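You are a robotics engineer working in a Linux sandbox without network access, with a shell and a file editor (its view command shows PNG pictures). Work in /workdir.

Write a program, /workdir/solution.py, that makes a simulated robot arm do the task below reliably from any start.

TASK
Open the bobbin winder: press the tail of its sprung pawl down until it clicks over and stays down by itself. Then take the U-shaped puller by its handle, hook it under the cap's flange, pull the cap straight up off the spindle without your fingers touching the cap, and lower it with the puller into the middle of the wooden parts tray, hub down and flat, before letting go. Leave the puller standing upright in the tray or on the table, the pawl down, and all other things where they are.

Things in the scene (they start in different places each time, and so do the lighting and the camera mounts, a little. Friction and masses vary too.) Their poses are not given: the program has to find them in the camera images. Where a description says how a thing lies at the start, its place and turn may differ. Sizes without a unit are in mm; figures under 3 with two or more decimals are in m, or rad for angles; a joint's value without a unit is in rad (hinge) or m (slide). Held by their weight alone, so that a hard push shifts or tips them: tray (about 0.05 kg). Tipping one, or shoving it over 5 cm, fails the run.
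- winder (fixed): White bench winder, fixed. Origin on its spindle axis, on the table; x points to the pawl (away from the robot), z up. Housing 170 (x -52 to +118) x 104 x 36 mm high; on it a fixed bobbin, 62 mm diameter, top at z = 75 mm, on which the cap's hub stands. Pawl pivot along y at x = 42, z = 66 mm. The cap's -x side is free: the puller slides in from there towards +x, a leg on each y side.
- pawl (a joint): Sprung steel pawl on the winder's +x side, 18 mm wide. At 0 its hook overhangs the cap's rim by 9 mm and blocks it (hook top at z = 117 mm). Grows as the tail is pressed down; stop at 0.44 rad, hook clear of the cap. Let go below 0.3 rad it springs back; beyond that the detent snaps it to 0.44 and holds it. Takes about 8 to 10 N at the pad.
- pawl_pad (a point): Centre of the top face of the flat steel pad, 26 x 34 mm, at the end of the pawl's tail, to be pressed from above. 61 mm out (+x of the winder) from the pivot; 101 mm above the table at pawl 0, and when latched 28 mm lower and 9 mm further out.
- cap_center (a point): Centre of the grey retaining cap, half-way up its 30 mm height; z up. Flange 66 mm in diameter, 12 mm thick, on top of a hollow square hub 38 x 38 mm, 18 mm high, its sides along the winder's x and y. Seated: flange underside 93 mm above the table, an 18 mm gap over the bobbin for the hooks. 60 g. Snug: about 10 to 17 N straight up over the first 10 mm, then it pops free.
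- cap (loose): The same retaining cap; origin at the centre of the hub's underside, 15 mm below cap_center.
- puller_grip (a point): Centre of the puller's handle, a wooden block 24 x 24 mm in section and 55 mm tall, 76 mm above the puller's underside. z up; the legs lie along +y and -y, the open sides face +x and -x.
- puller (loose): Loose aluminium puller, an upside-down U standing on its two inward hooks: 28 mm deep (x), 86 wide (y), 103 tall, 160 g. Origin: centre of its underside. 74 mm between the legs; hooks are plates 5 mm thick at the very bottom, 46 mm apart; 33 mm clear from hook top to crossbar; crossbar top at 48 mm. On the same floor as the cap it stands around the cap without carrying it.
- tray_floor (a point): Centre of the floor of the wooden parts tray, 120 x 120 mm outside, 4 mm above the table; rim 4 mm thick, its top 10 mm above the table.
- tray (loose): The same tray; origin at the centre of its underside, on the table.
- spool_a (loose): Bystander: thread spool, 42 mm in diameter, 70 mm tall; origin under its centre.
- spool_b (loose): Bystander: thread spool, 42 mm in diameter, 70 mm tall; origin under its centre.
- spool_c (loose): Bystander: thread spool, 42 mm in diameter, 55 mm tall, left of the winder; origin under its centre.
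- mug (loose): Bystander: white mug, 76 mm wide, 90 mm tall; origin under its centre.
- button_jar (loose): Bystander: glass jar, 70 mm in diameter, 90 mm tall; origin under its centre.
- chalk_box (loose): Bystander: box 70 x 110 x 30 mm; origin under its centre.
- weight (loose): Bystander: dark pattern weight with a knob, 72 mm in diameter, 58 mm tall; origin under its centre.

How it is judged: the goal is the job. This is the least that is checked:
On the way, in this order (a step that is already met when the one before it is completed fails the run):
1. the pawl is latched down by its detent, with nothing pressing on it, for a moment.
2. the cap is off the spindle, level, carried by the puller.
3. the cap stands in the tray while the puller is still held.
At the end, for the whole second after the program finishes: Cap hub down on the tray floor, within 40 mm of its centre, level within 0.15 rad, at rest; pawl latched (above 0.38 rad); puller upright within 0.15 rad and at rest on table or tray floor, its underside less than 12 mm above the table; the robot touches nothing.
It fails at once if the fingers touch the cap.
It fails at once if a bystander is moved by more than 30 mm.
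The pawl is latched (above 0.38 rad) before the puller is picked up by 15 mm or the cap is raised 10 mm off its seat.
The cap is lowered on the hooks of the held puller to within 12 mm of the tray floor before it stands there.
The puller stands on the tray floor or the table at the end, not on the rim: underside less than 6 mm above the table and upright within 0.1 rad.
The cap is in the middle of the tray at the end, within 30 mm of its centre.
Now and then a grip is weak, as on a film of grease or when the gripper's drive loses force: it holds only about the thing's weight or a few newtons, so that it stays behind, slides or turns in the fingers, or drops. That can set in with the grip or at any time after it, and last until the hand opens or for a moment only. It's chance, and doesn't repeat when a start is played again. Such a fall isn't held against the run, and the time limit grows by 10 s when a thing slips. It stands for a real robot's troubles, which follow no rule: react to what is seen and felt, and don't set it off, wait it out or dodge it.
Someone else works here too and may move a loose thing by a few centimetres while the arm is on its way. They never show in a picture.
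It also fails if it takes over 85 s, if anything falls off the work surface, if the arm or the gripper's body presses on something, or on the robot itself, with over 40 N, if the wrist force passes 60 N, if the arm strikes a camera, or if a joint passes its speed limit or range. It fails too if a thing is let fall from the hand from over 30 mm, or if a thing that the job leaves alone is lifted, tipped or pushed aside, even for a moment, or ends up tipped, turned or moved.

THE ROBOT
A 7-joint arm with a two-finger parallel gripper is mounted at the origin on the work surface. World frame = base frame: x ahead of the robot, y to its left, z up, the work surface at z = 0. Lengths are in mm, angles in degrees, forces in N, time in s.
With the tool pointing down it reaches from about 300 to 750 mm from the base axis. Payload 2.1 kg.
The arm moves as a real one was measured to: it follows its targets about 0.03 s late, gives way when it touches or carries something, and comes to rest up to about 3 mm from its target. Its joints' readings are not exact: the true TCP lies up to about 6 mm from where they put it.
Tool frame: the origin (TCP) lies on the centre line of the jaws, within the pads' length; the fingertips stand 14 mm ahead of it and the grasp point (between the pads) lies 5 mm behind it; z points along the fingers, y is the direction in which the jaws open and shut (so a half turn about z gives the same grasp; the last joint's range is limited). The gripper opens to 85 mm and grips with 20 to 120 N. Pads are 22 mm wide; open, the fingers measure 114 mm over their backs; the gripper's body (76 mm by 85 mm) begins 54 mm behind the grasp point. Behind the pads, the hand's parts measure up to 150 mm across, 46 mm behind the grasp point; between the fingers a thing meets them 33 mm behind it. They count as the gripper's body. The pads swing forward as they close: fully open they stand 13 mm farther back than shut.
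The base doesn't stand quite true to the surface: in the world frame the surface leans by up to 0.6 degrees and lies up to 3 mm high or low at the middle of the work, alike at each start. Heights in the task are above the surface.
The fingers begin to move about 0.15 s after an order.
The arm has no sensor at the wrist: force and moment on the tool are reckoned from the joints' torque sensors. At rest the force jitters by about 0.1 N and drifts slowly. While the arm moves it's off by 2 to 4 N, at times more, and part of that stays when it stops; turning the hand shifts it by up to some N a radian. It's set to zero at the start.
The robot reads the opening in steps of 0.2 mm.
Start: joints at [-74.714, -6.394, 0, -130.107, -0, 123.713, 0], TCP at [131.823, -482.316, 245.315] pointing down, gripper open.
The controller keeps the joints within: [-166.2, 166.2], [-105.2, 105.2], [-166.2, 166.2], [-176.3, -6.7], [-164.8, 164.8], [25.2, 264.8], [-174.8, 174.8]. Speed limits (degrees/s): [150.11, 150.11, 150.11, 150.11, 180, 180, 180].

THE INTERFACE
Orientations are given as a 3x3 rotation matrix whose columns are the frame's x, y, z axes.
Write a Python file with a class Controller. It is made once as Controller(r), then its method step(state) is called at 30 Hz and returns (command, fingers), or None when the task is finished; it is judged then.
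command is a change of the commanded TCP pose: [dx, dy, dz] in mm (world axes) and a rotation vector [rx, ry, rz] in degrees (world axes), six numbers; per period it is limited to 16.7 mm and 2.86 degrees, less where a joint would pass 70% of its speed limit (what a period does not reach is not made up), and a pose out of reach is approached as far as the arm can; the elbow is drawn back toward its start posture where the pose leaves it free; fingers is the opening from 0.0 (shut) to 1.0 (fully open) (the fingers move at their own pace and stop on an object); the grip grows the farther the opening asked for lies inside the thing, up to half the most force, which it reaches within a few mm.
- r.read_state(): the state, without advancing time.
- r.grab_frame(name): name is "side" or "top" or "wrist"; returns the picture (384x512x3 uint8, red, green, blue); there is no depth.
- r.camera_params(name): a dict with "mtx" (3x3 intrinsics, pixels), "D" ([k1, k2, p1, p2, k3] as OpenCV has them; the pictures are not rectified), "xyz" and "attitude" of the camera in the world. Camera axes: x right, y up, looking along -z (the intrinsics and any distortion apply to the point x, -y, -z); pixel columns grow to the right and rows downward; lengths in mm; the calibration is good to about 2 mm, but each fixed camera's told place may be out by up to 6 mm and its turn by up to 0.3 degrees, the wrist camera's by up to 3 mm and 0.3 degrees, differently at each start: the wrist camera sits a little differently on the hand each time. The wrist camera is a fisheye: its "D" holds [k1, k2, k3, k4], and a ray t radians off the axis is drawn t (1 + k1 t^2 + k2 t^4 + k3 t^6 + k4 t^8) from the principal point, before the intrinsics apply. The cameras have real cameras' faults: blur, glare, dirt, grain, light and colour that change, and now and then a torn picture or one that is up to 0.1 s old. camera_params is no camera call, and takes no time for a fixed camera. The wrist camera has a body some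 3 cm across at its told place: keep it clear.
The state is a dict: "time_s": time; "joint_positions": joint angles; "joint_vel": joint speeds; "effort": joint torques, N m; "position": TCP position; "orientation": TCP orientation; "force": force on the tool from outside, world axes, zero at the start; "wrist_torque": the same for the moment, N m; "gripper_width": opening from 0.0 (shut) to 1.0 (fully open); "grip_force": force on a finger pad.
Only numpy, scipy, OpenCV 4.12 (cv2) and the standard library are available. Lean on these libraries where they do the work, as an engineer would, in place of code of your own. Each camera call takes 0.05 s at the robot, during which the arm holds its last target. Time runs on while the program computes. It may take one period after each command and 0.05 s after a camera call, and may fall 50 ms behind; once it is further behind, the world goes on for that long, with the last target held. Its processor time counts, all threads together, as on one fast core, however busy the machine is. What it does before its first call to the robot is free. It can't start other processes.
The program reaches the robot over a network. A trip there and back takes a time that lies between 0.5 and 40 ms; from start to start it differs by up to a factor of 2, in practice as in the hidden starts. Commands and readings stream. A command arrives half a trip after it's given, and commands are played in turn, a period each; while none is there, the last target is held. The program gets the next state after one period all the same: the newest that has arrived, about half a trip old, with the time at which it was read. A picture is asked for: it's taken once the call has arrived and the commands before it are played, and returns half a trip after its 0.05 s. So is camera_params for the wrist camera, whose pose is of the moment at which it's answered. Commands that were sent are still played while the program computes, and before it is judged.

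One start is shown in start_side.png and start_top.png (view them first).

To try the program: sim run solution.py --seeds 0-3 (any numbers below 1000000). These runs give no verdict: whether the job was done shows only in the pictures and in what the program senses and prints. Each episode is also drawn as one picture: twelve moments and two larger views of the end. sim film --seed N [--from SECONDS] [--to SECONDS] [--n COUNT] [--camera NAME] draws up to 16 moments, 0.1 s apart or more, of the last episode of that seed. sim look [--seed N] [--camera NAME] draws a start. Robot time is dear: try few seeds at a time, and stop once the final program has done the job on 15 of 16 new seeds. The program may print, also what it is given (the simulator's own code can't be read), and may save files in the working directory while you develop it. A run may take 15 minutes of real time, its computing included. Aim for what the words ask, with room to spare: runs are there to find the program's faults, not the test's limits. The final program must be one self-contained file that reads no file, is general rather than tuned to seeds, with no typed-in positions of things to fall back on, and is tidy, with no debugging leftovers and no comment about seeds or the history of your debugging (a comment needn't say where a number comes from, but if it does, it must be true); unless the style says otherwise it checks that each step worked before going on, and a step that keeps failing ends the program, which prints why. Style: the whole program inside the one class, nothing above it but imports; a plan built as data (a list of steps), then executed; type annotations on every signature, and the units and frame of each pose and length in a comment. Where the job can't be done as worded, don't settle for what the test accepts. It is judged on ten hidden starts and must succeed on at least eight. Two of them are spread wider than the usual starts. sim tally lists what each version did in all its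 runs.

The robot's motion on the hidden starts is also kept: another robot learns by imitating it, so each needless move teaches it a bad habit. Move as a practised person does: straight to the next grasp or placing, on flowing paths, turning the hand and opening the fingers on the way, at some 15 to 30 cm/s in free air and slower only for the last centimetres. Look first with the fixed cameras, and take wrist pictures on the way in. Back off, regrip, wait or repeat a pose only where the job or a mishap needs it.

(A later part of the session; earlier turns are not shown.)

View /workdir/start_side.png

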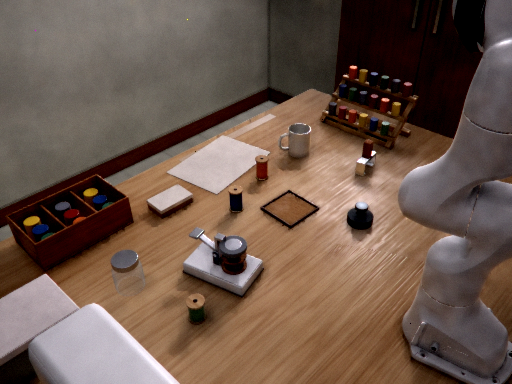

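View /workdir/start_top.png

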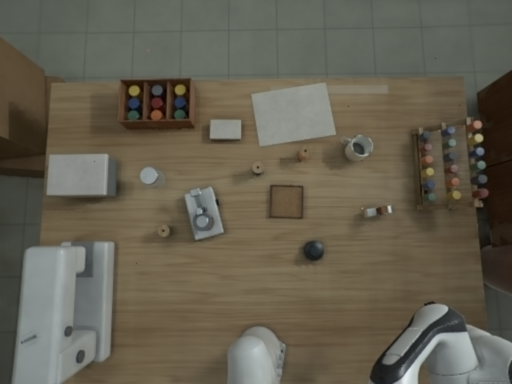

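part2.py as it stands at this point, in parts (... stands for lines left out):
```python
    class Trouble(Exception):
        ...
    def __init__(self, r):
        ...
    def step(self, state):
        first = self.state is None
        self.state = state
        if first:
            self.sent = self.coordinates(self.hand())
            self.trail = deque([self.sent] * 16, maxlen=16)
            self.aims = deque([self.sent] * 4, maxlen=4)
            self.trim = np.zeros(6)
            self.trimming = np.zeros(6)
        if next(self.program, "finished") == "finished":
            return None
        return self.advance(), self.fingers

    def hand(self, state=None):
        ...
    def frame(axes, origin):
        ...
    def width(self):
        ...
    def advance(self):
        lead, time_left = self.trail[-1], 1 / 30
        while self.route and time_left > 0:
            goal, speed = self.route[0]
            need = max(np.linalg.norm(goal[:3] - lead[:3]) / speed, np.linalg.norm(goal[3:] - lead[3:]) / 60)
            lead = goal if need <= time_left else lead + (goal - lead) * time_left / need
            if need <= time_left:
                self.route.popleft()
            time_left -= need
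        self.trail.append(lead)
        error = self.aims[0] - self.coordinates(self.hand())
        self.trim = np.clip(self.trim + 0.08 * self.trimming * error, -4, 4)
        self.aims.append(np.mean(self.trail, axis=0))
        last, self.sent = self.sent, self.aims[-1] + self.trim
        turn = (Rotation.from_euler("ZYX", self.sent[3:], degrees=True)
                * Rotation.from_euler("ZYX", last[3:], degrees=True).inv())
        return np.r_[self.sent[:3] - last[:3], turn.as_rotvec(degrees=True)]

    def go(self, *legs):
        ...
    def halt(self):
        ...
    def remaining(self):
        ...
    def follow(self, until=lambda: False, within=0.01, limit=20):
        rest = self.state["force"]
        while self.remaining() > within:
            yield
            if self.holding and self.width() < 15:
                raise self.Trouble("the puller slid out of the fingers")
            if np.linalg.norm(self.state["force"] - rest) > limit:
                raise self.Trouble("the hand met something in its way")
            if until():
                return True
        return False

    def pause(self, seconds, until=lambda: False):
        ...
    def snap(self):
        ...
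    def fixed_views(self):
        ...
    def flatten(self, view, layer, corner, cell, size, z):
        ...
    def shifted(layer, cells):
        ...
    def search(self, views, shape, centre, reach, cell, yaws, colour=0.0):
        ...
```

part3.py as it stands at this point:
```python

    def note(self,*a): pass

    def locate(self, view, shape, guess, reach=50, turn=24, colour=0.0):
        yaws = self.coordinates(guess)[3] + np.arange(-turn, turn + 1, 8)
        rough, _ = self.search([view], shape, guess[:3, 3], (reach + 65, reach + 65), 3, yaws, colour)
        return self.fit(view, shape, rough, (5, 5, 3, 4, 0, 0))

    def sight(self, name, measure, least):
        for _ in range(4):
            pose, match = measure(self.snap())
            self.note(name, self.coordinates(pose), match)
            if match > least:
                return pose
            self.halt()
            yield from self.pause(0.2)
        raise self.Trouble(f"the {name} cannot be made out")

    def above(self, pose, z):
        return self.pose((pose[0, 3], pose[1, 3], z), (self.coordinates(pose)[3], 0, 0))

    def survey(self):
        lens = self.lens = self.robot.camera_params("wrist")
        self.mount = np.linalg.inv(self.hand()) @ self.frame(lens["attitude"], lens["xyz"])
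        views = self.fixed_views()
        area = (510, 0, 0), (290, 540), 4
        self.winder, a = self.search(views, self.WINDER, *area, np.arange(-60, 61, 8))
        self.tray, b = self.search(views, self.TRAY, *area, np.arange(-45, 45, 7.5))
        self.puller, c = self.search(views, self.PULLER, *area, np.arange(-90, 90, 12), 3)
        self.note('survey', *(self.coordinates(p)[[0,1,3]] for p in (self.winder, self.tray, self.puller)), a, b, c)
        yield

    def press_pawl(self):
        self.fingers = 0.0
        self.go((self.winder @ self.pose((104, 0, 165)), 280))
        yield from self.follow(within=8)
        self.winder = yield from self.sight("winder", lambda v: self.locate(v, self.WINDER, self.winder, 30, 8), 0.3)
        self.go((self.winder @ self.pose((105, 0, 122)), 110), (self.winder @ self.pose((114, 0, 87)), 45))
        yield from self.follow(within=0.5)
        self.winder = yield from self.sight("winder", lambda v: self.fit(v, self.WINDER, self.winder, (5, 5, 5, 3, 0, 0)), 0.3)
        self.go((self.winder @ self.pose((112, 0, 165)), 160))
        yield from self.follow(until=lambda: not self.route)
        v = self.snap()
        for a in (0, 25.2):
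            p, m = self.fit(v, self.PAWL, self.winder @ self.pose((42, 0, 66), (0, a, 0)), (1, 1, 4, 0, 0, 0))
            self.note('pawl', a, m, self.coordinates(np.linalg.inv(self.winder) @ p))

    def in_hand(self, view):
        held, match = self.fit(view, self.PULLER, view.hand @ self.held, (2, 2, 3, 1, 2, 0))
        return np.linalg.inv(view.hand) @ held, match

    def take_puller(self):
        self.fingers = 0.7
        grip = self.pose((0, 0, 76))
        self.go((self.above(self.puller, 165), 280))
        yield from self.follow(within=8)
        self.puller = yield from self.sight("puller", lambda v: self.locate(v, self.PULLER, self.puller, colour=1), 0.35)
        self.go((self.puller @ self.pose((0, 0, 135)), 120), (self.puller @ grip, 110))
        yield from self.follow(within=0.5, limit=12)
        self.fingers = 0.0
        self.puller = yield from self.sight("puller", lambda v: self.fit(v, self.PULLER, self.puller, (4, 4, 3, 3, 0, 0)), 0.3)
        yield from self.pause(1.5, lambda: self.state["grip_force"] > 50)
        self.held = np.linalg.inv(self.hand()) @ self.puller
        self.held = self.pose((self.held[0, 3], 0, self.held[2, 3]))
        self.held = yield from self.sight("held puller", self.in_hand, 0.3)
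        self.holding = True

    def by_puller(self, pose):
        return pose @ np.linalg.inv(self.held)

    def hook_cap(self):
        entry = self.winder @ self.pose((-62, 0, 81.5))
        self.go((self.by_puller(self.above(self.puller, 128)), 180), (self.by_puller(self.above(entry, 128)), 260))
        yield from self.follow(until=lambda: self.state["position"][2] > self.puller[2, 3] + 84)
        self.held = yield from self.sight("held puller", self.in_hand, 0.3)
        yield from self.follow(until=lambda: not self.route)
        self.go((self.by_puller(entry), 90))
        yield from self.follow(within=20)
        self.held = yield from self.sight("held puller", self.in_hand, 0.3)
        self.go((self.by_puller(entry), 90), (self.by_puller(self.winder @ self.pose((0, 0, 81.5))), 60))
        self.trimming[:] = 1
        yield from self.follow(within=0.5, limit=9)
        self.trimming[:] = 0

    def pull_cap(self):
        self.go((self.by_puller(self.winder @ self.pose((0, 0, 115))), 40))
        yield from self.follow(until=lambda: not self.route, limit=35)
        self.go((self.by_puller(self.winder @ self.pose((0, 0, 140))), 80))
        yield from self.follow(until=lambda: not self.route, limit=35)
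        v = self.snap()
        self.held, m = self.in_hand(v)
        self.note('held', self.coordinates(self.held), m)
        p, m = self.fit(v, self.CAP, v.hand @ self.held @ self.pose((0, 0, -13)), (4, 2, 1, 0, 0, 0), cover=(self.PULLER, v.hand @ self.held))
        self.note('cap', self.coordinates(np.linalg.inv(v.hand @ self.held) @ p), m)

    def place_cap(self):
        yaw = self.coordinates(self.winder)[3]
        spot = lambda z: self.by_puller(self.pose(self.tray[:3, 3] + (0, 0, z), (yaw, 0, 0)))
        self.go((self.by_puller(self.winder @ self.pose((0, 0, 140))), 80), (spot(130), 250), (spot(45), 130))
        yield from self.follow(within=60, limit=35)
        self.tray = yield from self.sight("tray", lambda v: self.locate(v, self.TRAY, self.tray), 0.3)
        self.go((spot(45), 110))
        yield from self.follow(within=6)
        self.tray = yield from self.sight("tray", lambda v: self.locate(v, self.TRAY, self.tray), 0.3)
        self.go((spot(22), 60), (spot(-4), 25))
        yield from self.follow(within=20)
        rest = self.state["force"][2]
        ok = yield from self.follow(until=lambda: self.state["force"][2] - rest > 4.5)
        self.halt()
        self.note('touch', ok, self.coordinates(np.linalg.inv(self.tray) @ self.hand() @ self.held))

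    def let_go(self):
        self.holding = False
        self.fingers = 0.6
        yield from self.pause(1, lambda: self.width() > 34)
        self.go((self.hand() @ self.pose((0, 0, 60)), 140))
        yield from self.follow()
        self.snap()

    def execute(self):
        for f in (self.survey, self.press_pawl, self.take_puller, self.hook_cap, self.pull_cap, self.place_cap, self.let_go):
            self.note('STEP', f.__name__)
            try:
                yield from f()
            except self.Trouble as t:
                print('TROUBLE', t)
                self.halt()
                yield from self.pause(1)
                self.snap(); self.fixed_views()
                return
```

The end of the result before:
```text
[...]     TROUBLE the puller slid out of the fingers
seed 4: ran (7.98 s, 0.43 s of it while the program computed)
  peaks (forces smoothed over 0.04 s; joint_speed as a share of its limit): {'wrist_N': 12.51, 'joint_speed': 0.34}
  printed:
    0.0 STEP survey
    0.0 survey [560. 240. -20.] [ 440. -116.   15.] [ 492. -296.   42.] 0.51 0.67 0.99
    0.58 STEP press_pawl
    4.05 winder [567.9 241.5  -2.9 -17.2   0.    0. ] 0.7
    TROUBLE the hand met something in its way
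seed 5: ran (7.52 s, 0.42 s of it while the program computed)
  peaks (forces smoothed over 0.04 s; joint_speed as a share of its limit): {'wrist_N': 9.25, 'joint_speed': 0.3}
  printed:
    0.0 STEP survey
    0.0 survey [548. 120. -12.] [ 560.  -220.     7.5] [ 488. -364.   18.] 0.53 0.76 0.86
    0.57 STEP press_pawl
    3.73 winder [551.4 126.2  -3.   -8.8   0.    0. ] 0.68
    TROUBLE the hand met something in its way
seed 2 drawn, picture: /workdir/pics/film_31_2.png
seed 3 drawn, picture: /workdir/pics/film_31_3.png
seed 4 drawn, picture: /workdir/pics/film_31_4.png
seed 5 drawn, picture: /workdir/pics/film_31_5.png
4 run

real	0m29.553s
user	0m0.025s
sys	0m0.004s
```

```bash
cd /workdir; cat > lg.py <<'E'
import pickle,glob,sys,numpy as np
np.set_printoptions(precision=1,suppress=True,linewidth=170)
def find(key):
    for f in sorted(glob.glob('data/r_*'))[::-1]:
        e=pickle.load(open(f,'rb'))
        if any(key in n for n in e['N']): return e
if __name__=='__main__':
    e=find(sys.argv[1]);k=int(sys.argv[4]) if len(sys.argv)>4 else 1
    for s,a,f in e['L'][::k]:
        if float(sys.argv[2])<s['time_s']<float(sys.argv[3]): print('%.2f'%s['time_s'],a[:4],s['position']-a[:3],s['force'],s['wrist_torque'],'%.1f %.0f'%(s['gripper_width']*85,s['grip_force']))
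E
python3 lg.py "551.4 126.2" 3.5 9 2; echo; python3 lg.py "408.1 -55.7" 8.8 12 2; echo; python3 lg.py "628.8 -283.2" 13 21 3
```

View /workdir/pics/film_31_3.png

```text
3.53 [633.2  79.8 167.5 -14. ] [-9.2 -7.2  0.4] [-1.5 -2.2 -0.8] [-0.9  0.6  0.6] 0.0 0
3.60 [639.5  87.  166.6 -13.2] [-7.3 -5.7 -0. ] [-1.3 -2.3 -0.1] [-0.8  0.6  0.5] 0.0 0
3.67 [644.4  92.4 165.8 -12.6] [-5.6 -4.5 -0. ] [-0.9 -2.9 -0.3] [-1.   0.4  0.5] 0.0 0
3.73 [647.7  96.1 165.1 -12.2] [-4.  -3.1  0.2] [-1.3 -2.9 -0.7] [-1.1  0.5  0.6] 0.0 0
3.86 [649.6  98.4 163.7 -11.9] [-2.2 -1.7  1.1] [-2.3 -4.   0. ] [-1.2  0.8  0.7] 0.0 0
3.92 [650.1  99.2 161.7 -11.8] [-1.6 -2.8  2.8] [-2.3 -4.3  0.4] [-1.2  0.7  0.7] 0.0 0
3.99 [650.5 100.  158.8 -11.6] [-1.1 -2.8  4.1] [-2.  -4.   1.2] [-1.1  0.8  0.7] 0.0 0
4.06 [650.9 100.9 155.1 -11.3] [-1.7 -2.4  4.8] [-1.6 -3.8  1.4] [-1.   0.6  0.6] 0.0 0
4.12 [651.5 102.1 150.4 -11. ] [-1.8 -2.3  5.5] [-1.7 -3.6  1.1] [-1.   0.6  0.6] 0.0 0
4.19 [652.1 103.5 144.9 -10.6] [-1.8 -2.6  6.4] [-1.9 -3.7  1. ] [-1.   0.7  0.7] 0.0 0
4.26 [652.9 105.  138.9 -10.2] [-1.9 -3.   6.9] [-1.4 -3.1  0.9] [-0.8  0.5  0.5] 0.0 0
4.33 [653.7 106.4 132.8  -9.8] [-2.2 -3.   6.8] [-1.3 -3.3  0.8] [-0.9  0.5  0.5] 0.0 0
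4.39 [654.5 107.6 127.1  -9.5] [-2.3 -2.6  5.7] [-1.4 -3.3  1.5] [-0.7  0.6  0.6] 0.0 0
4.46 [655.3 108.5 122.   -9.2] [-2.3 -2.   4.5] [-1.  -2.   1.5] [-0.3  0.5  0.4] 0.0 0
4.53 [656.1 109.1 117.4  -9. ] [-2.2 -1.7  3.7] [-1.  -2.7  1.1] [-0.6  0.4  0.4] 0.0 0
4.59 [656.8 109.6 113.3  -8.9] [-1.7 -2.1  4.3] [-2.4 -3.8  6.4] [-0.8  1.   0.5] -0.0 3
4.66 [657.6 109.8 109.8  -8.8] [-1.7 -2.3  6.4] [-1.5 -4.1  7.1] [-0.9  0.7  0.4] -0.0 3
4.72 [658.3 109.7 106.7  -8.8] [-1.6 -2.3  7.7] [-0.9 -4.7  7.3] [-1.1  0.5  0.5] -0.0 3
4.79 [659.1 109.6 103.8  -8.8] [-0.9 -2.4  7.5] [ 0.5 -4.8  6.2] [-1.3  0.   0.4] -0.0 3
4.86 [659.8 109.5 100.9  -8.8] [ 0.  -2.5  6.5] [ 1.5 -4.3  4.8] [-1.1 -0.2  0.5] -0.0 2
4.92 [660.5 109.4  98.   -8.8] [ 0.8 -2.6  5.2] [ 1.8 -4.1  2.3] [-1.1 -0.3  0.6] -0.0 1
4.99 [661.3 109.3  95.1  -8.8] [-0.7 -2.2  3.3] [-1.9 -3.2  0.8] [-0.7  0.7  0.5] 0.0 0
5.06 [661.6 109.2  93.7  -8.8] [-1.8 -1.5  0.8] [-7.5 -3.7 19.3] [-0.9  2.5  0.4] 0.0 9
5.12 [661.6 109.2  93.7  -8.8] [-0.5 -1.4  1.8] [-0.6 -1.8  1.3] [-0.4  0.4  0.4] 0.0 0
5.19 [661.6 109.2  93.7  -8.8] [-0.5 -1.3  1.2] [-1.  -1.9  1.2] [-0.4  0.5  0.4] 0.0 0
5.26 [661.6 109.2  93.7  -8.8] [-0.5 -1.3  0.7] [-2.3 -2.4  4.3] [-0.5  0.9  0.4] 0.0 1
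5.33 [661.6 109.2  93.7  -8.8] [-0.4 -1.3  0.7] [-1.5 -2.1  3.4] [-0.4  0.6  0.4] -0.0 1
5.39 [661.6 109.2  93.7  -8.8] [-0.4 -1.3  0.6] [-1.8 -2.1  3.5] [-0.4  0.7  0.4] -0.0 1
5.46 [661.6 109.2  93.7  -8.8] [-0.3 -1.3  0.6] [-1.8 -2.2  3.6] [-0.5  0.7  0.4] -0.0 1
5.53 [661.6 109.2  93.7  -8.8] [-0.4 -1.3  0.6] [-1.6 -2.3  3.2] [-0.5  0.6  0.4] -0.0 1
5.59 [661.6 109.2  93.7  -8.8] [-0.4 -1.3  0.6] [-1.7 -2.4  3.4] [-0.6  0.6  0.4] -0.0 1
5.66 [661.6 109.2  93.7  -8.8] [-0.4 -1.3  0.6] [-1.7 -2.4  3.3] [-0.5  0.7  0.4] -0.0 1
5.72 [661.6 109.2  93.7  -8.8] [-0.3 -1.3  0.6] [-1.7 -2.4  3.3] [-0.6  0.7  0.4] -0.0 1
5.79 [661.6 109.2  93.7  -8.8] [-0.3 -1.3  0.6] [-1.7 -2.5  3.3] [-0.6  0.7  0.4] -0.0 1
5.86 [661.6 109.2  93.7  -8.8] [-0.4 -1.3  0.6] [-1.7 -2.5  3.4] [-0.6  0.7  0.4] -0.0 1
5.92 [661.6 109.2  93.7  -8.8] [-0.4 -1.3  0.6] [-1.7 -2.5  3.3] [-0.6  0.7  0.4] -0.0 1
5.99 [661.6 109.2  93.7  -8.8] [-0.4 -1.3  0.6] [-1.7 -2.4  3.3] [-0.5  0.7  0.4] -0.0 1
6.06 [661.6 109.2  93.7  -8.8] [-0.4 -1.3  0.6] [-1.7 -2.4  3.3] [-0.5  0.7  0.4] -0.0 1

8.83 [408.1 -55.7  74.8  11.5] [-0.3 -1.2  1.3] [-2.3  0.4 -1.4] [0.  0.3 0. ] 59.4 0
8.96 [408.1 -55.7  74.8  11.5] [-0.2 -1.2  0.5] [-2.1  0.4 -1.1] [0.  0.2 0. ] 59.4 0
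9.03 [408.1 -55.7  74.8  11.5] [-0.1 -1.1  0.5] [-2.2  0.4 -1.2] [0.  0.3 0. ] 59.4 0
9.09 [408.1 -55.7  74.8  11.5] [-0.1 -1.1  0.5] [-2.2  0.5 -1.5] [0.  0.3 0. ] 54.9 0
9.16 [408.1 -55.7  74.8  11.5] [-0.1 -1.1  0.5] [-2.3  0.4 -1.4] [0.  0.3 0. ] 45.1 0
9.22 [408.1 -55.7  74.8  11.5] [-0.1 -1.1  0.5] [-2.3  0.5 -1.4] [0.  0.3 0. ] 35.1 0
9.29 [408.1 -55.7  74.8  11.5] [-0.1 -1.1  0.5] [-3.3  0.9 -1.4] [0.3 0.5 0. ] 25.2 0
9.43 [408.1 -55.7  75.9  11.5] [ 0.1 -1.1 -0.5] [-2.7  0.5 -1. ] [0.2 0.3 0. ] 23.2 59
9.49 [408.1 -55.7  78.5  11.5] [ 0.2 -1.1 -3.1] [-2.6  0.5 -3.2] [0.1 0.3 0. ] 23.2 59
9.56 [408.1 -55.6  82.7  11.5] [ 0.4 -1.2 -6.5] [-2.4  0.2 -4.3] [0.  0.3 0. ] 23.2 59
9.62 [408.  -55.6  88.3  11.5] [ 0.6 -1.2 -9.3] [-2.4  0.3 -4.3] [0.  0.3 0. ] 23.7 14
9.69 [408.  -55.6  95.4  11.4] [  1.   -1.3 -10.5] [-2.5 -0.1 -3.4] [0.1 0.3 0. ] 23.7 10
9.82 [407.9 -55.5 104.   11.4] [ 0.7 -1.3 -7.6] [-1.8 -0.5 -2.4] [-0.   0.3 -0. ] 23.7 6
9.88 [407.9 -55.4 114.2  11.4] [  0.6  -1.3 -12.8] [-2.1 -0.7 -3.7] [-0.   0.3 -0. ] 23.7 10
9.95 [407.8 -55.4 125.8  11.4] [  1.1  -1.4 -16.1] [-1.9 -0.2 -3.2] [ 0.   0.3 -0. ] 23.5 11
10.02 [407.8 -55.3 137.8  11.3] [  1.7  -1.4 -15.8] [-1.7  0.2 -2.1] [ 0.   0.2 -0. ] 20.1 0
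10.08 [407.8 -55.3 137.8  11.3] [ 2.  -1.3 -1.3] [-1.9  0.  -0.6] [-0.   0.3 -0. ] 9.4 0
10.15 [407.8 -55.3 137.8  11.3] [ 0.9 -1.2  7.8] [-1.9 -0.8  2.6] [-0.   0.2 -0. ] 0.5 0
10.22 [407.8 -55.3 137.8  11.3] [-0.6 -1.   6.8] [-2.  -1.   0.3] [-0.   0.3 -0.1] 0.0 0
10.28 [407.8 -55.3 137.8  11.3] [-1.6 -0.9  1.4] [-2.4 -1.6 -1.6] [-0.1  0.3 -0.1] 0.0 0
10.35 [407.8 -55.3 137.8  11.3] [-0.8 -1.1 -2. ] [-2.4 -1.2 -2.4] [-0.1  0.3 -0. ] 0.0 0
10.42 [407.8 -55.3 137.8  11.3] [-0.1 -1.2 -2.1] [-3.2 -0.8 -2.1] [-0.   0.4 -0. ] 0.0 0
10.48 [407.8 -55.3 137.8  11.3] [ 0.7 -1.3 -0.8] [-3.2 -0.9 -1.2] [-0.   0.3 -0. ] 0.0 0
10.55 [407.8 -55.3 137.8  11.3] [ 0.6 -1.3 -0. ] [-3.2 -0.6 -1.2] [-0.   0.4 -0. ] 0.0 0
10.62 [407.8 -55.3 137.8  11.3] [ 0.3 -1.2 -0.1] [-3.3 -0.6 -1.7] [-0.   0.4 -0. ] 0.0 0
10.68 [407.8 -55.3 137.8  11.3] [ 0.3 -1.3 -0.1] [-3.  -0.6 -1.6] [-0.   0.3 -0. ] 0.0 0
10.75 [407.8 -55.3 137.8  11.3] [ 0.3 -1.3 -0.1] [-2.9 -0.7 -1.6] [-0.   0.3 -0. ] 0.0 0
10.82 [407.8 -55.3 137.8  11.3] [ 0.3 -1.3 -0.1] [-2.9 -0.6 -1.5] [-0.   0.3 -0. ] 0.0 0
10.88 [407.8 -55.3 137.8  11.3] [ 0.3 -1.3 -0.1] [-3.  -0.6 -1.5] [-0.   0.3 -0. ] 0.0 0
10.95 [407.8 -55.3 137.8  11.3] [ 0.3 -1.3 -0.1] [-3.  -0.5 -1.5] [-0.   0.3 -0. ] 0.0 0
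11.02 [407.8 -55.3 137.8  11.3] [ 0.3 -1.3 -0.1] [-3.  -0.6 -1.5] [-0.   0.3 -0. ] 0.0 0

13.06 [352.4 204.5 196.3 -16.3] [ 1.8 -6.3  3.5] [ 0.6  1.4 -2.2] [0.1 0.1 0. ] 23.2 59
13.16 [349.  210.4 190.1 -16.7] [ 0.3 -4.5  5. ] [-0.3  0.5 -0.9] [0.  0.1 0. ] 23.2 59
13.26 [348.1 212.  182.2 -16.8] [-1.6 -1.1  5.5] [-1.   1.7 -0.8] [ 0.   0.1 -0.1] 23.2 59
13.36 [348.1 211.9 173.8 -16.9] [-1.8 -0.4  5.1] [-0.2  1.3 -1.4] [ 0.   0.1 -0. ] 23.2 59
13.51 [349.  211.7 167.1 -16.9] [-1.  -1.8  4. ] [-0.8  0.3 -1.4] [-0.1 -0.  -0.1] 23.2 59
13.61 [350.9 211.1 162.1 -16.9] [-2.  -0.4  6.4] [-0.7  0.9 -1. ] [ 0.   0.  -0.1] 23.2 59
13.71 [354.  210.2 158.8 -17. ] [-3.7  0.5  4.7] [-0.5  1.2 -2.2] [ 0.   0.1 -0. ] 23.2 59
13.81 [358.1 209.  157.2 -17. ] [-4.2  0.   2. ] [ 0.3  1.1 -2.9] [0.  0.1 0. ] 23.2 59
13.91 [363.3 207.5 157.  -16.9] [-4.7  0.1  1.3] [ 0.4  0.8 -3. ] [0.  0.1 0. ] 23.2 59
14.01 [369.1 205.8 157.  -16.9] [-5.1  1.4  2.4] [-0.4  1.1 -2.9] [ 0.1 -0.  -0.1] 23.2 59
14.11 [374.8 204.2 157.  -16.9] [-5.8  1.7  2. ] [-0.1  1.5 -2.4] [ 0.  0. -0.] 23.2 59
14.21 [380.6 202.5 157.  -16.9] [-6.6  1.3  0.7] [ 0.2  1.6 -2.6] [-0.   0.1 -0. ] 23.2 59
14.31 [386.4 200.9 157.  -16.9] [-6.6  1.6  0.6] [ 0.1  2.2 -2.5] [-0.   0.  -0.1] 23.2 59
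14.41 [392.1 199.2 157.  -16.9] [-6.7  2.   1. ] [ 0.1  1.8 -1.6] [-0.  0. -0.] 23.2 59
14.51 [397.3 197.7 157.  -16.9] [-6.6  1.8  0.6] [ 0.1  1.3 -2.2] [ 0.  0. -0.] 23.2 59
14.61 [401.3 196.6 157.  -16.9] [-5.7  1.6  0.1] [ 0.3  2.1 -1.8] [-0.1  0.  -0.1] 23.2 59
14.71 [404.3 195.7 157.  -16.9] [-4.7  1.6  0.1] [ 0.5  1.5 -2.5] [ 0.  0. -0.] 23.2 59
14.81 [406.2 195.2 157.  -16.9] [-3.9  1.5  0.1] [-0.2  1.7 -2.5] [ 0.  -0.  -0.1] 23.2 59
14.91 [407.  194.9 157.3 -16.9] [-3.1  1.2 -0.2] [-0.1  1.6 -2.4] [ 0.   0.  -0.1] 23.2 59
15.01 [407.  194.9 158.3 -16.9] [-2.5  1.  -1. ] [-0.3  1.6 -2.2] [-0.   0.  -0.1] 23.2 59
15.11 [407.  194.9 160.  -16.9] [-2.4  1.5 -2.1] [-0.7  2.  -2.6] [ 0.   0.  -0.1] 23.2 59
15.21 [407.  194.9 162.5 -16.9] [-2.1  1.9 -3.1] [-0.6  1.9 -2.8] [ 0.  -0.  -0.1] 23.2 59
15.31 [407.  194.9 165.8 -16.9] [-1.9  1.7 -3.4] [ 0.1  1.9 -3. ] [ 0.   0.  -0.1] 23.2 59
15.41 [407.  194.9 169.7 -16.9] [-2.4  1.5 -4.2] [ 1.8  2.5 -7.5] [ 0.2 -0.3 -0. ] 23.2 59
15.51 [407.  194.9 173.7 -16.9] [-2.5  1.5 -6.6] [ 1.4  2.6 -8.3] [ 0.1 -0.3 -0. ] 23.2 59
15.61 [407.  194.9 177.7 -16.9] [-2.4  1.2 -7.1] [ 0.8  2.2 -8. ] [-0.  -0.2 -0.1] 23.2 59
15.71 [407.  194.9 181.6 -16.9] [-2.5  1.2 -5.7] [-0.1  1.3 -3.4] [-0.   0.1 -0.1] 23.2 60
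15.81 [407.  194.9 185.9 -16.9] [-1.8  1.7 -3.2] [-0.3  2.2 -2.9] [ 0.1 -0.  -0.1] 23.2 60
15.91 [407.  194.9 190.9 -16.9] [-2.1  1.6 -3.7] [-0.4  2.7 -2.7] [-0.   0.  -0.1] 23.2 60
16.01 [407.  194.9 196.7 -16.9] [-2.1  1.5 -5.5] [-0.6  1.8 -2.3] [-0.1  0.1 -0.1] 23.2 60
16.16 [407.6 193.9 202.5 -16.9] [-2.4  2.6 -3. ] [-0.3  1.8 -2. ] [ 0.   0.  -0.1] 23.2 60
16.26 [410.7 189.2 207.4 -16.9] [-5.1  6.  -4.5] [-0.5  2.2 -3.2] [ 0.1  0.1 -0. ] 23.2 60
16.36 [416.5 180.6 211.4 -16.9] [-7.   8.9 -3.8] [-0.4  2.7 -3. ] [ 0.1  0.1 -0. ] 23.2 60
16.46 [425.  168.2 213.7 -16.9] [-8.5 10.8 -1.6] [ 0.2  3.1 -2.6] [ 0.1  0.1 -0. ] 23.2 60
16.56 [436.1 152.  214.5 -16.9] [-10.9  12.1   0.5] [-0.7  2.5 -1.6] [ 0.   0.1 -0.1] 23.2 60
16.66 [449.8 132.2 213.9 -16.9] [-12.9  13.9   1. ] [-0.6  2.4 -2.4] [ 0.1  0.1 -0. ] 23.2 60
16.76 [464.2 111.8 213.1 -16.9] [-12.9  13.3  -0. ] [-1.1  0.4 -3.3] [ 0.1  0.  -0.1] 23.2 60
16.86 [478.5  91.3 212.3 -16.9] [-12.   12.3  -0.3] [-0.4  0.8 -2.7] [-0.  -0.  -0.1] 23.2 60
16.96 [492.8  70.8 211.6 -16.9] [-12.   12.8   0. ] [ 0.2  1.5 -2.7] [ 0.  0. -0.] 23.2 60
17.06 [507.2  50.3 210.8 -16.9] [-12.2  13.4   0.1] [-0.5  2.  -2.9] [ 0.1  0.  -0.1] 23.2 60
17.16 [521.5  29.9 210.1 -16.9] [-12.1  12.7  -0.3] [-1.2  1.9 -2.9] [ 0.  -0.  -0.1] 23.2 60
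17.26 [535.4  10.  208.9 -16.9] [-11.7  11.5  -0.1] [-0.3  1.3 -3.3] [ 0.  -0.  -0.1] 23.2 60
17.36 [546.9  -6.4 205.8 -16.9] [-9.6  8.6  1.8] [-0.3  1.4 -1.7] [-0.1 -0.  -0.1] 23.2 60
17.46 [555.7 -19.  200.3 -16.9] [-7.8  6.   3.6] [ 0.7  1.3 -3.4] [-0.  -0.1 -0.1] 23.2 60
17.56 [561.8 -27.7 192.5 -16.9] [-7.   4.5  4.7] [ 0.2  0.7 -2.5] [-0.  0. -0.] 23.2 60
17.66 [565.2 -32.6 182.4 -16.9] [-5.1  2.7  6.3] [ 0.5  0.8 -1.8] [-0.1 -0.  -0. ] 23.2 60
17.82 [565.8 -33.7 170.3 -16.9] [-2.9  0.3  5.7] [-0.3  1.1 -1.7] [-0.1  0.  -0.1] 23.2 60
17.92 [565.2 -33.6 158.  -16.9] [-2.6  1.5 10.4] [ 0.2  1.1 -0.8] [ 0.  0. -0.] 23.2 60
18.02 [564.4 -33.5 146.1 -16.9] [-3.3  1.4  7.7] [ 0.4  0.5 -1.9] [-0.   0.1  0. ] 23.2 60
18.12 [563.3 -33.4 135.6 -16.9] [-2.9  0.8  3.9] [-0.   1.7 -2.7] [-0.1  0.  -0.1] 23.2 60
18.22 [562.3 -33.2 127.6 -16.9] [-2.4  0.8  2.7] [ 0.6  1.6 -1.5] [-0.1  0.1 -0. ] 23.2 60
18.32 [561.4 -33.1 121.8 -16.9] [-2.6  1.1  2.8] [ 0.3  2.3 -1.2] [-0.1  0.1 -0. ] 23.2 60
18.47 [560.9 -33.2 117.4 -16.9] [-2.9  1.3  2.1] [-0.3  2.1 -1. ] [-0.1  0.1 -0.1] 23.2 60
18.57 [560.7 -33.8 114.  -16.9] [-3.   1.7  3. ] [-0.1  2.5 -1.3] [-0.1  0.  -0.1] 23.2 60
18.67 [560.9 -34.9 111.1 -16.9] [-3.5  2.   1.9] [ 0.2  1.6 -1.9] [-0.   0.1 -0. ] 23.2 60
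18.77 [561.1 -36.1 107.5 -16.9] [-3.4  1.9  2. ] [-0.1  2.2 -2. ] [-0.1  0.  -0.1] 23.2 60
18.87 [561.3 -37.3 103.5 -16.9] [-3.4  1.8  2.9] [ 0.2  2.2 -1.5] [-0.1  0.1 -0. ] 23.2 60
18.97 [561.5 -38.4  99.4 -16.9] [-3.4  1.7  3. ] [-0.2  2.7 -1.9] [-0.1  0.1 -0.1] 23.2 60
19.07 [561.7 -39.1  95.8 -16.9] [-3.3  1.4  2. ] [-0.5  1.8 -2.4] [-0.1  0.  -0.1] 23.2 60
19.17 [561.7 -39.4  92.9 -16.9] [-3.2  1.1  1.3] [-0.6  2.3 -2.6] [-0.1  0.  -0.1] 23.2 60
19.27 [561.7 -39.4  90.3 -16.9] [-2.9  1.1  1.6] [-0.3  2.1 -1.7] [-0.1  0.  -0.1] 23.2 60
19.37 [561.7 -39.4  87.8 -16.9] [-2.8  1.4  2.4] [-0.   2.  -1.4] [-0.1  0.  -0. ] 23.2 60
19.47 [561.7 -39.4  85.3 -16.9] [-3.   1.5  2.3] [ 0.5  2.2 -1.8] [-0.   0.1 -0. ] 23.2 60
19.57 [561.7 -39.4  82.8 -16.9] [-3.   1.4  2. ] [-0.4  2.1 -2.1] [-0.   0.  -0.1] 23.2 60
19.67 [561.7 -39.4  80.3 -16.9] [-2.9  1.5  1.9] [-0.5  1.8 -1.8] [-0.   0.  -0.1] 23.2 60
19.77 [561.7 -39.4  78.7 -16.9] [-2.6  1.5  1.7] [-1.5  2.   3.5] [ 0.5  0.6 -0. ] 23.2 61
19.87 [561.7 -39.4  78.7 -16.9] [-2.4  1.4  1.7] [-0.8  1.3  1.1] [-0.   0.2 -0. ] 23.2 60
19.97 [561.7 -39.4  78.7 -16.9] [-2.4  1.5  1.6] [-0.1  1.8 -0.2] [-0.   0.1 -0.1] 29.2 0
20.07 [561.7 -39.4  80.4 -16.9] [-2.4  1.8 -0.3] [-0.2  1.6 -0.1] [-0.   0.  -0.1] 43.8 0
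20.17 [561.5 -39.3  84.8 -16.9] [-1.8  1.6 -3.9] [-0.6  1.5 -1.3] [ 0.   0.  -0.1] 50.9 0
20.27 [561.2 -39.1  91.8 -16.9] [-0.8  1.3 -6.1] [-0.2  1.7 -2.2] [ 0.1 -0.  -0.1] 51.1 0
20.37 [560.7 -38.8 101.4 -16.9] [-0.8  1.4 -6.8] [-0.3  0.9 -2.1] [ 0.1 -0.  -0. ] 51.1 0
20.47 [560.2 -38.5 112.9 -16.8] [-0.8  1.5 -6.9] [ 0.5  1.  -1. ] [ 0.1  0.  -0. ] 51.1 0
20.57 [559.7 -38.2 123.6 -16.8] [-0.9  1.5 -5.5] [ 0.1  1.1 -1.5] [ 0.1  0.  -0. ] 51.1 0
20.67 [559.4 -37.9 131.6 -16.8] [-1.2  1.6 -2.9] [ 0.4  1.3 -0.3] [ 0.  0. -0.] 51.1 0
20.77 [559.1 -37.8 137.  -16.8] [-1.5  1.6 -1.4] [ 0.   1.2 -0.3] [ 0.  0. -0.] 51.1 0
20.87 [559.  -37.7 139.8 -16.8] [-1.6  1.7 -0.5] [-0.1  0.7 -0.9] [ 0.1  0.  -0. ] 51.1 0
20.97 [559.  -37.7 140.2 -16.8] [-1.7  1.7  0.6] [-0.1  1.1 -0.6] [ 0.1  0.  -0. ] 51.1 0
```

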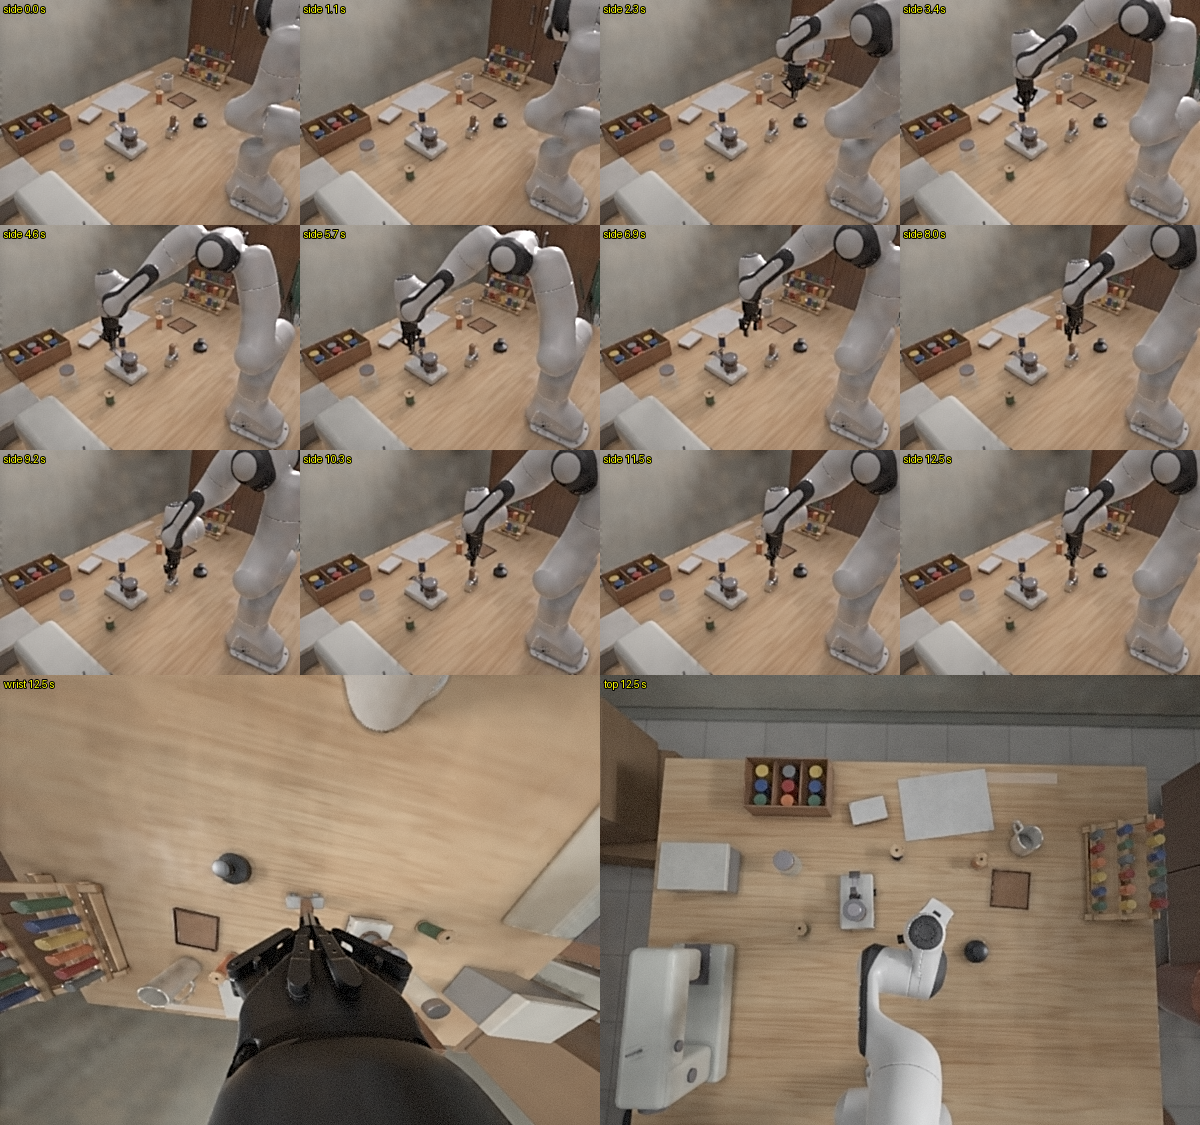

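```bash
cd /workdir; python3 - <<'E'
s=open('part2.py').read()
s=s.replace("""        error = self.aims[0] - self.coordinates(self.hand())
""","""        error = self.aims[1] - self.coordinates(self.hand())
        heading = self.aims[-1] - self.aims[0]
        error -= heading * (error @ heading) / (heading @ heading + 0.5)
""").replace("self.aims = deque([self.sent] * 4, maxlen=4)","self.aims = deque([self.sent] * 3, maxlen=3)")
s=s.replace("""        self.state = state
        if first""","""        self.state = state
        self.forces.append(state["force"])
        if first""").replace("        self.holding = False\n","        self.holding = False\n        self.forces = deque(maxlen=3)\n")
s=s.replace('rest = self.state["force"]','rest = np.median(self.forces,0)').replace('np.linalg.norm(self.state["force"] - rest)','np.linalg.norm(np.median(self.forces,0) - rest)')
open('part2.py','w').write(s)
s=open('part3.py').read()
s=s.replace("(114, 0, 87)), 45))","(114, 0, 92)), 45))")
a=s.index("        entry =");b=s.index("        self.trimming[:] = 0")
s=s[:a]+"""        entry = self.winder @ self.pose((-68, 0, 81.5))
        side = np.sign((np.linalg.inv(self.winder) @ self.puller)[1, 3])
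        via = self.winder @ self.pose((-80, 60 * side, 100))
        self.go((self.by_puller(self.above(self.puller, 102)), 180), (self.by_puller(via), 260))
        yield from self.follow(until=lambda: self.state["position"][2] > self.puller[2, 3] + 86)
        self.held = yield from self.sight("held puller", self.in_hand, 0.3)
        yield from self.follow(until=lambda: not self.route)
        self.go((self.by_puller(entry), 130))
        yield from self.follow(within=16)
        self.held = yield from self.sight("held puller", self.in_hand, 0.3)
        entry = self.winder @ self.pose((-68, 0, 81.5))
        self.go((self.by_puller(entry), 90), (self.by_puller(self.winder @ self.pose((0, 0, 81.5))), 65))
        self.trimming[:] = 1
        yield from self.follow(within=0.5, limit=9)
"""+s[b:]
s=s.replace("spot(130)","spot(112)").replace("(0, 0, 140)","(0, 0, 138)")
open('part3.py','w').write(s)
E
cat >> devtail.py <<'E'
    def fixed_views(s):
        return super().fixed_views()
E
cat > gs.py <<'E'
import pickle,glob,sys,numpy as np
np.set_printoptions(precision=1,suppress=True,linewidth=200)
for f in sorted(glob.glob('data/r_*'))[-int(sys.argv[1]):]:
    e=pickle.load(open(f,'rb'));t=np.array([s['time_s'] for s,_,_ in e['L']]);g=np.array([s['grip_force'] for s,_,_ in e['L']]);fi=np.array([x for _,_,x in e['L']])
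    on=np.argmax(g>50);low=[i for i in range(on,len(g)) if g[i]<50 and fi[i]==0]
    print(e['N'][1][:45],'grip %.2f'%t[on],'low',(t[low[0]].round(2),g[low[0]-1:low[0]+24]) if low else '')
E
cat core.py part2.py part3.py devtail.py > dev.py; sim run dev.py --seeds 4-15 > o.txt; grep -E "^seed.*(ran|stop)|peaks|TROUBLE|held|cap \[|touch|pawl [02]|tray" o.txt | sed 's/(forces.*limit)//' | cut -c1-150; python3 gs.py 12
```

```text
seed 4: ran (23.51 s, 0.47 s of it while the program computed)
  peaks : {'wrist_N': 8.6, 'joint_speed': 0.34}
    6.19 pawl 0 0.39 [41.2 -0.3 73.  -0.   0.   0. ]
    6.19 pawl 25.2 0.64 [43.4 -0.1 66.7 -0.  25.2 -0. ]
    10.39 held puller [  2.7   0.9 -77.8   0.2   0.3  -0. ] 0.66
    10.75 held puller [  2.4   1.1 -78.6   0.4   0.7   0. ] 0.65
    13.74 held puller [  2.9   0.4 -77.7   0.6   0.1   0. ] 0.55
    16.47 held [  3.1  -0.2 -77.7   0.8  -0.1   0. ] 0.57
    16.47 cap [  0.2   0.1 -13.    0.    0.    0. ] 0.77
    18.32 tray [ 441.8 -124.9   -3.5   15.2    0.     0. ] 0.5
    19.02 tray [ 441.3 -120.3    2.3   14.3    0.     0. ] 0.58
    20.92 touch False [ -0.1   0.7  -1.8 -30.7   0.2  -0.1]
seed 5: ran (22.34 s, 0.47 s of it while the program computed)
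  peaks : {'wrist_N': 9.12, 'joint_speed': 0.3}
    5.88 pawl 0 0.38 [42.1 -0.6 71.8 -0.   0.   0. ]
    5.88 pawl 25.2 0.68 [43.3 -0.2 68.5 -0.  25.2  0. ]
    9.98 held puller [ -0.9   1.1 -75.1  -0.1   0.4  -0. ] 0.61
    10.38 held puller [ -0.8   1.4 -74.6   0.1   0.2   0. ] 0.58
    13.07 held puller [  0.4   1.5 -74.6   0.2   0.1   0. ] 0.54
    15.8 held [  0.8   1.6 -75.6   0.3  -0.1   0. ] 0.55
    15.8 cap [ -0.9  -0.6 -13.1  -0.    0.   -0. ] 0.63
    17.56 tray [ 573.4 -228.2    0.1   -0.4    0.     0. ] 0.48
    18.22 tray [ 568.3 -224.8    0.2    7.5    0.     0. ] 0.47
    19.75 touch True [  0.1   0.2   3.3 -16.    0.1  -0.1]
seed 6: ran (22.17 s, 0.46 s of it while the program computed)
  peaks : {'wrist_N': 8.55, 'joint_speed': 0.28}
    5.96 pawl 0 0.38 [41.8 -0.2 73.5 -0.   0.   0. ]
    5.96 pawl 25.2 0.51 [42.3  1.  66.1 -0.  25.2  0. ]
    9.6 held puller [ -0.    1.5 -72.8   0.3  -0.8   0. ] 0.69
    9.98 held puller [  0.4   1.5 -72.6   0.3  -1.2  -0. ] 0.68
    12.51 held puller [  0.    1.4 -72.7   0.1  -0.6   0. ] 0.67
    15.22 held [ -0.1   1.5 -72.6   0.1  -0.6   0. ] 0.65
    15.22 cap [  5.    0.1 -12.9  -0.    0.   -0. ] 0.64
    17.55 tray [ 414.4 -270.    -2.8  -15.8    0.     0. ] 0.44
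    18.23 tray [ 420.8 -272.5   -3.1  -17.3    0.     0. ] 0.5
    19.62 touch True [-0.2  0.   8.1 12.8  0.1 -0.2]
seed 7: ran (22.81 s, 0.47 s of it while the program computed)
  peaks : {'wrist_N': 8.33, 'joint_speed': 0.26}
    5.85 pawl 0 0.37 [41.6  0.1 73.3  0.   0.   0. ]
    5.85 pawl 25.2 0.59 [42.9 -0.2 67.5 -0.  25.2 -0. ]
    10.08 held puller [  0.9  -0.  -76.2  -0.1  -0.4  -0. ] 0.61
    10.44 held puller [  0.9   0.1 -75.2  -0.   -0.6  -0. ] 0.63
    13.38 held puller [  0.4   0.  -75.3  -0.   -0.1  -0. ] 0.64
    16.1 held [  0.3   0.  -74.7  -0.3  -0.1  -0. ] 0.57
    16.1 cap [  1.7  -0.4 -12.9   0.    0.   -0. ] 0.66
    17.89 tray [ 607.7 -120.5    2.5   -6.6    0.     0. ] 0.51
    18.52 tray [ 611.9 -123.5    6.5   -6.7    0.     0. ] 0.57
    20.21 touch True [-0.1  0.5  0.1 -3.7  0.1 -0. ]
seed 8: ran (20.98 s, 0.47 s of it while the program computed)
  peaks : {'wrist_N': 8.64, 'joint_speed': 0.29}; upsets: ['puller was moved 16 mm at 7.0 s']
    5.93 pawl 0 0.31 [41.5 -0.4 73.4  0.   0.   0. ]
    5.93 pawl 25.2 0.63 [43.7 -0.3 67.8 -0.  25.2 -0. ]
    9.38 held puller [  1.4  -0.5 -75.8  -0.5   0.3  -0. ] 0.62
    9.77 held puller [  1.4  -0.6 -75.5  -0.8   0.1  -0. ] 0.65
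    11.42 held puller [  1.3  -0.5 -75.4  -1.    0.   -0. ] 0.59
    14.14 held [  2.2  -0.7 -75.4  -0.8  -0.2  -0. ] 0.58
    14.14 cap [ -1.6  -1.  -13.2   0.    0.   -0. ] 0.65
    16.26 tray [ 438.2 -273.9   -2.6   -8.4    0.     0. ] 0.49
    16.92 tray [ 436.7 -283.2   -1.    -8.8    0.     0. ] 0.54
    18.43 touch True [ 0.  -0.1  4.2 20.3  0.2 -0.2]
seed 9: ran (20.26 s, 0.47 s of it while the program computed)
  peaks : {'wrist_N': 8.21, 'joint_speed': 0.44}; upsets: ['puller was moved 22 mm at 2.9 s']
    5.9 pawl 0 0.29 [43.2 -0.8 72.2  0.   0.   0. ]
    5.9 pawl 25.2 0.52 [42.5 -0.3 66.8  0.  25.2  0. ]
    9.02 held puller [  2.2   2.1 -76.2   0.2  -0.1  -0. ] 0.56
    9.37 held puller [  2.1   2.  -75.4   0.3  -0.3  -0. ] 0.58
    10.93 held puller [  2.    2.  -76.1   0.2  -0.4   0. ] 0.55
    13.64 held [  1.7   2.  -78.2   0.4   0.6  -0. ] 0.54
    13.64 cap [  3.4   0.5 -12.9  -0.    0.    0. ] 0.49
    15.5 tray [ 417.5 -265.6   -2.1    0.9    0.     0. ] 0.47
    16.18 tray [ 420.9 -269.2    1.5   -0.3    0.     0. ] 0.59
    17.71 touch True [ 0.2 -0.6  3.3 11.2  0.2 -0.3]
seed 10: ran (20.97 s, 0.46 s of it while the program computed)
  peaks : {'wrist_N': 8.9, 'joint_speed': 0.47}
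    5.95 pawl 0 0.35 [41.8 -0.5 73.1 -0.   0.   0. ]
    5.95 pawl 25.2 0.63 [42.9 -0.3 67.7 -0.  25.2 -0. ]
    9.21 held puller [  1.3  -1.5 -77.2   0.1  -0.4  -0. ] 0.58
    9.57 held puller [  1.9  -1.1 -77.4   0.4  -0.6  -0. ] 0.52
    11.56 held puller [  0.6  -1.9 -76.4   0.7   0.4  -0. ] 0.62
    14.28 held [  0.5  -2.3 -76.2   0.8   0.6  -0. ] 0.58
    14.28 cap [  0.5   0.4 -12.9   0.    0.    0. ] 0.76
    16.15 tray [ 580.2 -209.9   -1.8   12.5    0.     0. ] 0.52
    16.77 tray [ 580.  -213.8    0.4   11.3    0.     0. ] 0.47
    18.38 touch True [  0.2   0.5   0.8 -25.    0.1  -0.1]
seed 11: ran (23.22 s, 0.47 s of it while the program computed)
  peaks : {'wrist_N': 6.79, 'joint_speed': 0.28}
    6.03 pawl 0 0.4 [41.6  0.  72.2 -0.   0.   0. ]
    6.03 pawl 25.2 0.63 [42.7 -0.4 67.2 -0.  25.2  0. ]
    9.46 held puller [ -0.3   2.7 -77.8   0.2   0.5   0. ] 0.62
    9.82 held puller [ -0.1   3.  -77.9   0.5   0.4   0. ] 0.61
    12.34 held puller [ -0.3   2.6 -78.3   0.6   0.6   0. ] 0.6
    15.07 held [  0.1   2.7 -79.4   0.6   1.    0. ] 0.61
    15.07 cap [ -0.6  -0.7 -13.   -0.    0.    0. ] 0.52
    18.2 tray [ 567.4 -385.6   -1.6   -4.5    0.     0. ] 0.43
    18.86 tray [ 570.4 -394.6   -2.1   -4.5    0.     0. ] 0.54
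    20.62 touch True [  0.1   1.    0.4 -13.6  -0.   -0.1]
seed 12: ran (22.02 s, 0.45 s of it while the program computed)
  peaks : {'wrist_N': 7.57, 'joint_speed': 0.34}
    6.08 pawl 0 0.41 [41.2 -0.5 71.7 -0.   0.   0. ]
    6.08 pawl 25.2 0.61 [42.7 -0.1 67.6 -0.  25.2 -0. ]
    9.57 held puller [  0.5   0.4 -75.1  -0.4  -0.7   0. ] 0.64
    9.97 held puller [  0.6   0.4 -74.7  -0.5  -1.1   0. ] 0.63
    12.16 held puller [  1.1   0.4 -75.4  -0.   -0.9  -0. ] 0.59
    14.88 held [ -0.1   0.5 -75.4   0.2   0.4  -0. ] 0.62
    14.88 cap [  4.7  -1.1 -12.9  -0.    0.    0. ] 0.5
    17.04 tray [ 417.7 -219.9    0.4  -15.2    0.     0. ] 0.45
    17.7 tray [ 425.8 -207.4    1.9   -9.4    0.     0. ] 0.48
    19.43 touch True [-0.2  0.1  0.5 -3.6  0.2 -0.3]
seed 13: ran (22.96 s, 0.47 s of it while the program computed)
  peaks : {'wrist_N': 8.11, 'joint_speed': 0.33}; upsets: ['puller was moved 32 mm at 7.4 s']
    5.87 pawl 0 0.3 [42.2 -0.3 72.8 -0.   0.   0. ]
    5.87 pawl 25.2 0.54 [42.9 -0.  68.1 -0.  25.2 -0. ]
    10.27 held puller [  0.4   1.9 -74.4  -0.1  -0.5   0. ] 0.58
    10.66 held puller [  1.    1.9 -74.1   0.1  -0.9  -0. ] 0.57
    13.79 held puller [  2.1   1.7 -74.5   0.1  -1.6  -0. ] 0.6
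    16.52 held [  1.3   1.8 -74.6   0.3  -0.3  -0. ] 0.59
    16.52 cap [  2.8  -0.3 -12.9   0.    0.   -0. ] 0.47
    18.11 tray [ 497.6 -166.5   -1.3   -7.5    0.     0. ] 0.48
    18.77 tray [ 504.2 -154.5    1.7   -2.9    0.     0. ] 0.51
    20.37 touch True [-0.2 -0.1  2.1 -6.5  0.2 -0.2]
seed 14: ran (19.78 s, 0.46 s of it while the program computed)
  peaks : {'wrist_N': 7.1, 'joint_speed': 0.36}
    5.59 pawl 0 0.31 [41.7 -0.5 71.6 -0.   0.   0. ]
    5.59 pawl 25.2 0.62 [43.2  0.3 68.7 -0.  25.2  0. ]
    8.51 held puller [  1.3   1.4 -77.6   0.2  -0.6   0. ] 0.62
    8.86 held puller [  1.2   1.8 -77.    0.2  -0.6  -0. ] 0.59
    10.74 held puller [ -0.9   1.3 -75.4   0.6   0.1  -0. ] 0.59
    13.47 held [ -0.9   1.2 -75.8   0.7   0.6  -0. ] 0.51
    13.47 cap [  0.3  -1.3 -13.1  -0.    0.   -0. ] 0.66
    15.12 tray [ 555.1 -216.2   -0.7    8.8    0.     0. ] 0.48
    15.74 tray [ 559.4 -215.1    0.4    9.     0.     0. ] 0.62
    17.23 touch True [-0.6  0.4  2.7  5.2  0.2  0. ]
seed 15: ran (21.04 s, 0.46 s of it while the program computed)
  peaks : {'wrist_N': 7.56, 'joint_speed': 0.36}
    6.03 pawl 0 0.4 [41.5 -0.3 72.3  0.   0.   0. ]
    6.03 pawl 25.2 0.63 [43.4 -0.5 68.3  0.  25.2  0. ]
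    9.57 held puller [  0.1  -2.  -75.6  -0.3  -0.2   0. ] 0.6
    9.95 held puller [ -0.2  -1.7 -75.1  -0.5   0.2   0. ] 0.58
    12.31 held puller [ -0.6  -1.9 -74.6  -0.2   0.5   0. ] 0.57
    15.03 held [ -0.5  -1.7 -75.9  -0.1   0.2   0. ] 0.48
    15.03 cap [  0.5  -1.1 -13.   -0.    0.   -0. ] 0.66
    16.38 tray [448.1 -29.8  -2.5   9.4   0.    0. ] 0.48
    17.07 tray [447.1 -28.5  -4.    9.    0.    0. ] 0.46
    18.45 touch True [ -0.3   0.3   7.2 -27.3   0.2  -0.2]
0.0 survey [548. 120. -12.] [ 560.  -220.     grip 9.98 low 
0.0 survey [472. 208.  -4.] [ 424. -276.  -15 grip 9.60 low 
0.0 survey [560. 240. -20.] [ 440. -116.   15 grip 10.39 low 
0.0 survey [440. 200. -12.] [ 600.  -120.     grip 10.08 low 
0.0 survey [504. 140.  12.] [ 436.  -288.     grip 9.38 low 
0.0 survey [524. 168. -12.] [ 576.  -200.     grip 9.21 low 
0.0 survey [580.  84.  12.] [ 420.  -248.     grip 9.02 low (np.float64(9.49), array([58.9, 24.8, 13.9, 11.7, 62.9, 62.9, 62.9, 62.9, 62.9, 62.9, 62.9, 62.9, 63. , 63. , 63. , 63. , 63. , 63. , 63. , 63.1, 63.1, 63.1, 63.2, 63.2, 63.2]))
0.0 survey [420. 276. -20.] [ 560.  -396.     grip 9.46 low 
0.0 survey [564. 208. -12.] [ 412. -216.  -15 grip 9.57 low 
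0.0 survey [440.  88.  12.] [ 548.  -216.     grip 8.51 low 
0.0 survey [516. 136. -12.] [ 496.  -168.     grip 10.27 low 
0.0 survey [600. 172. -20.] [440.  -16.    7. grip 9.57 low (np.float64(11.04), array([57.2, 37.8, 34.3, 33.4, 33.1, 33. , 33. , 33. , 33. , 33. , 33. , 33. , 33. , 33. , 33. , 33. , 33. , 33. , 33. , 33. , 33. , 33. , 33. , 33. , 33. ]))
```

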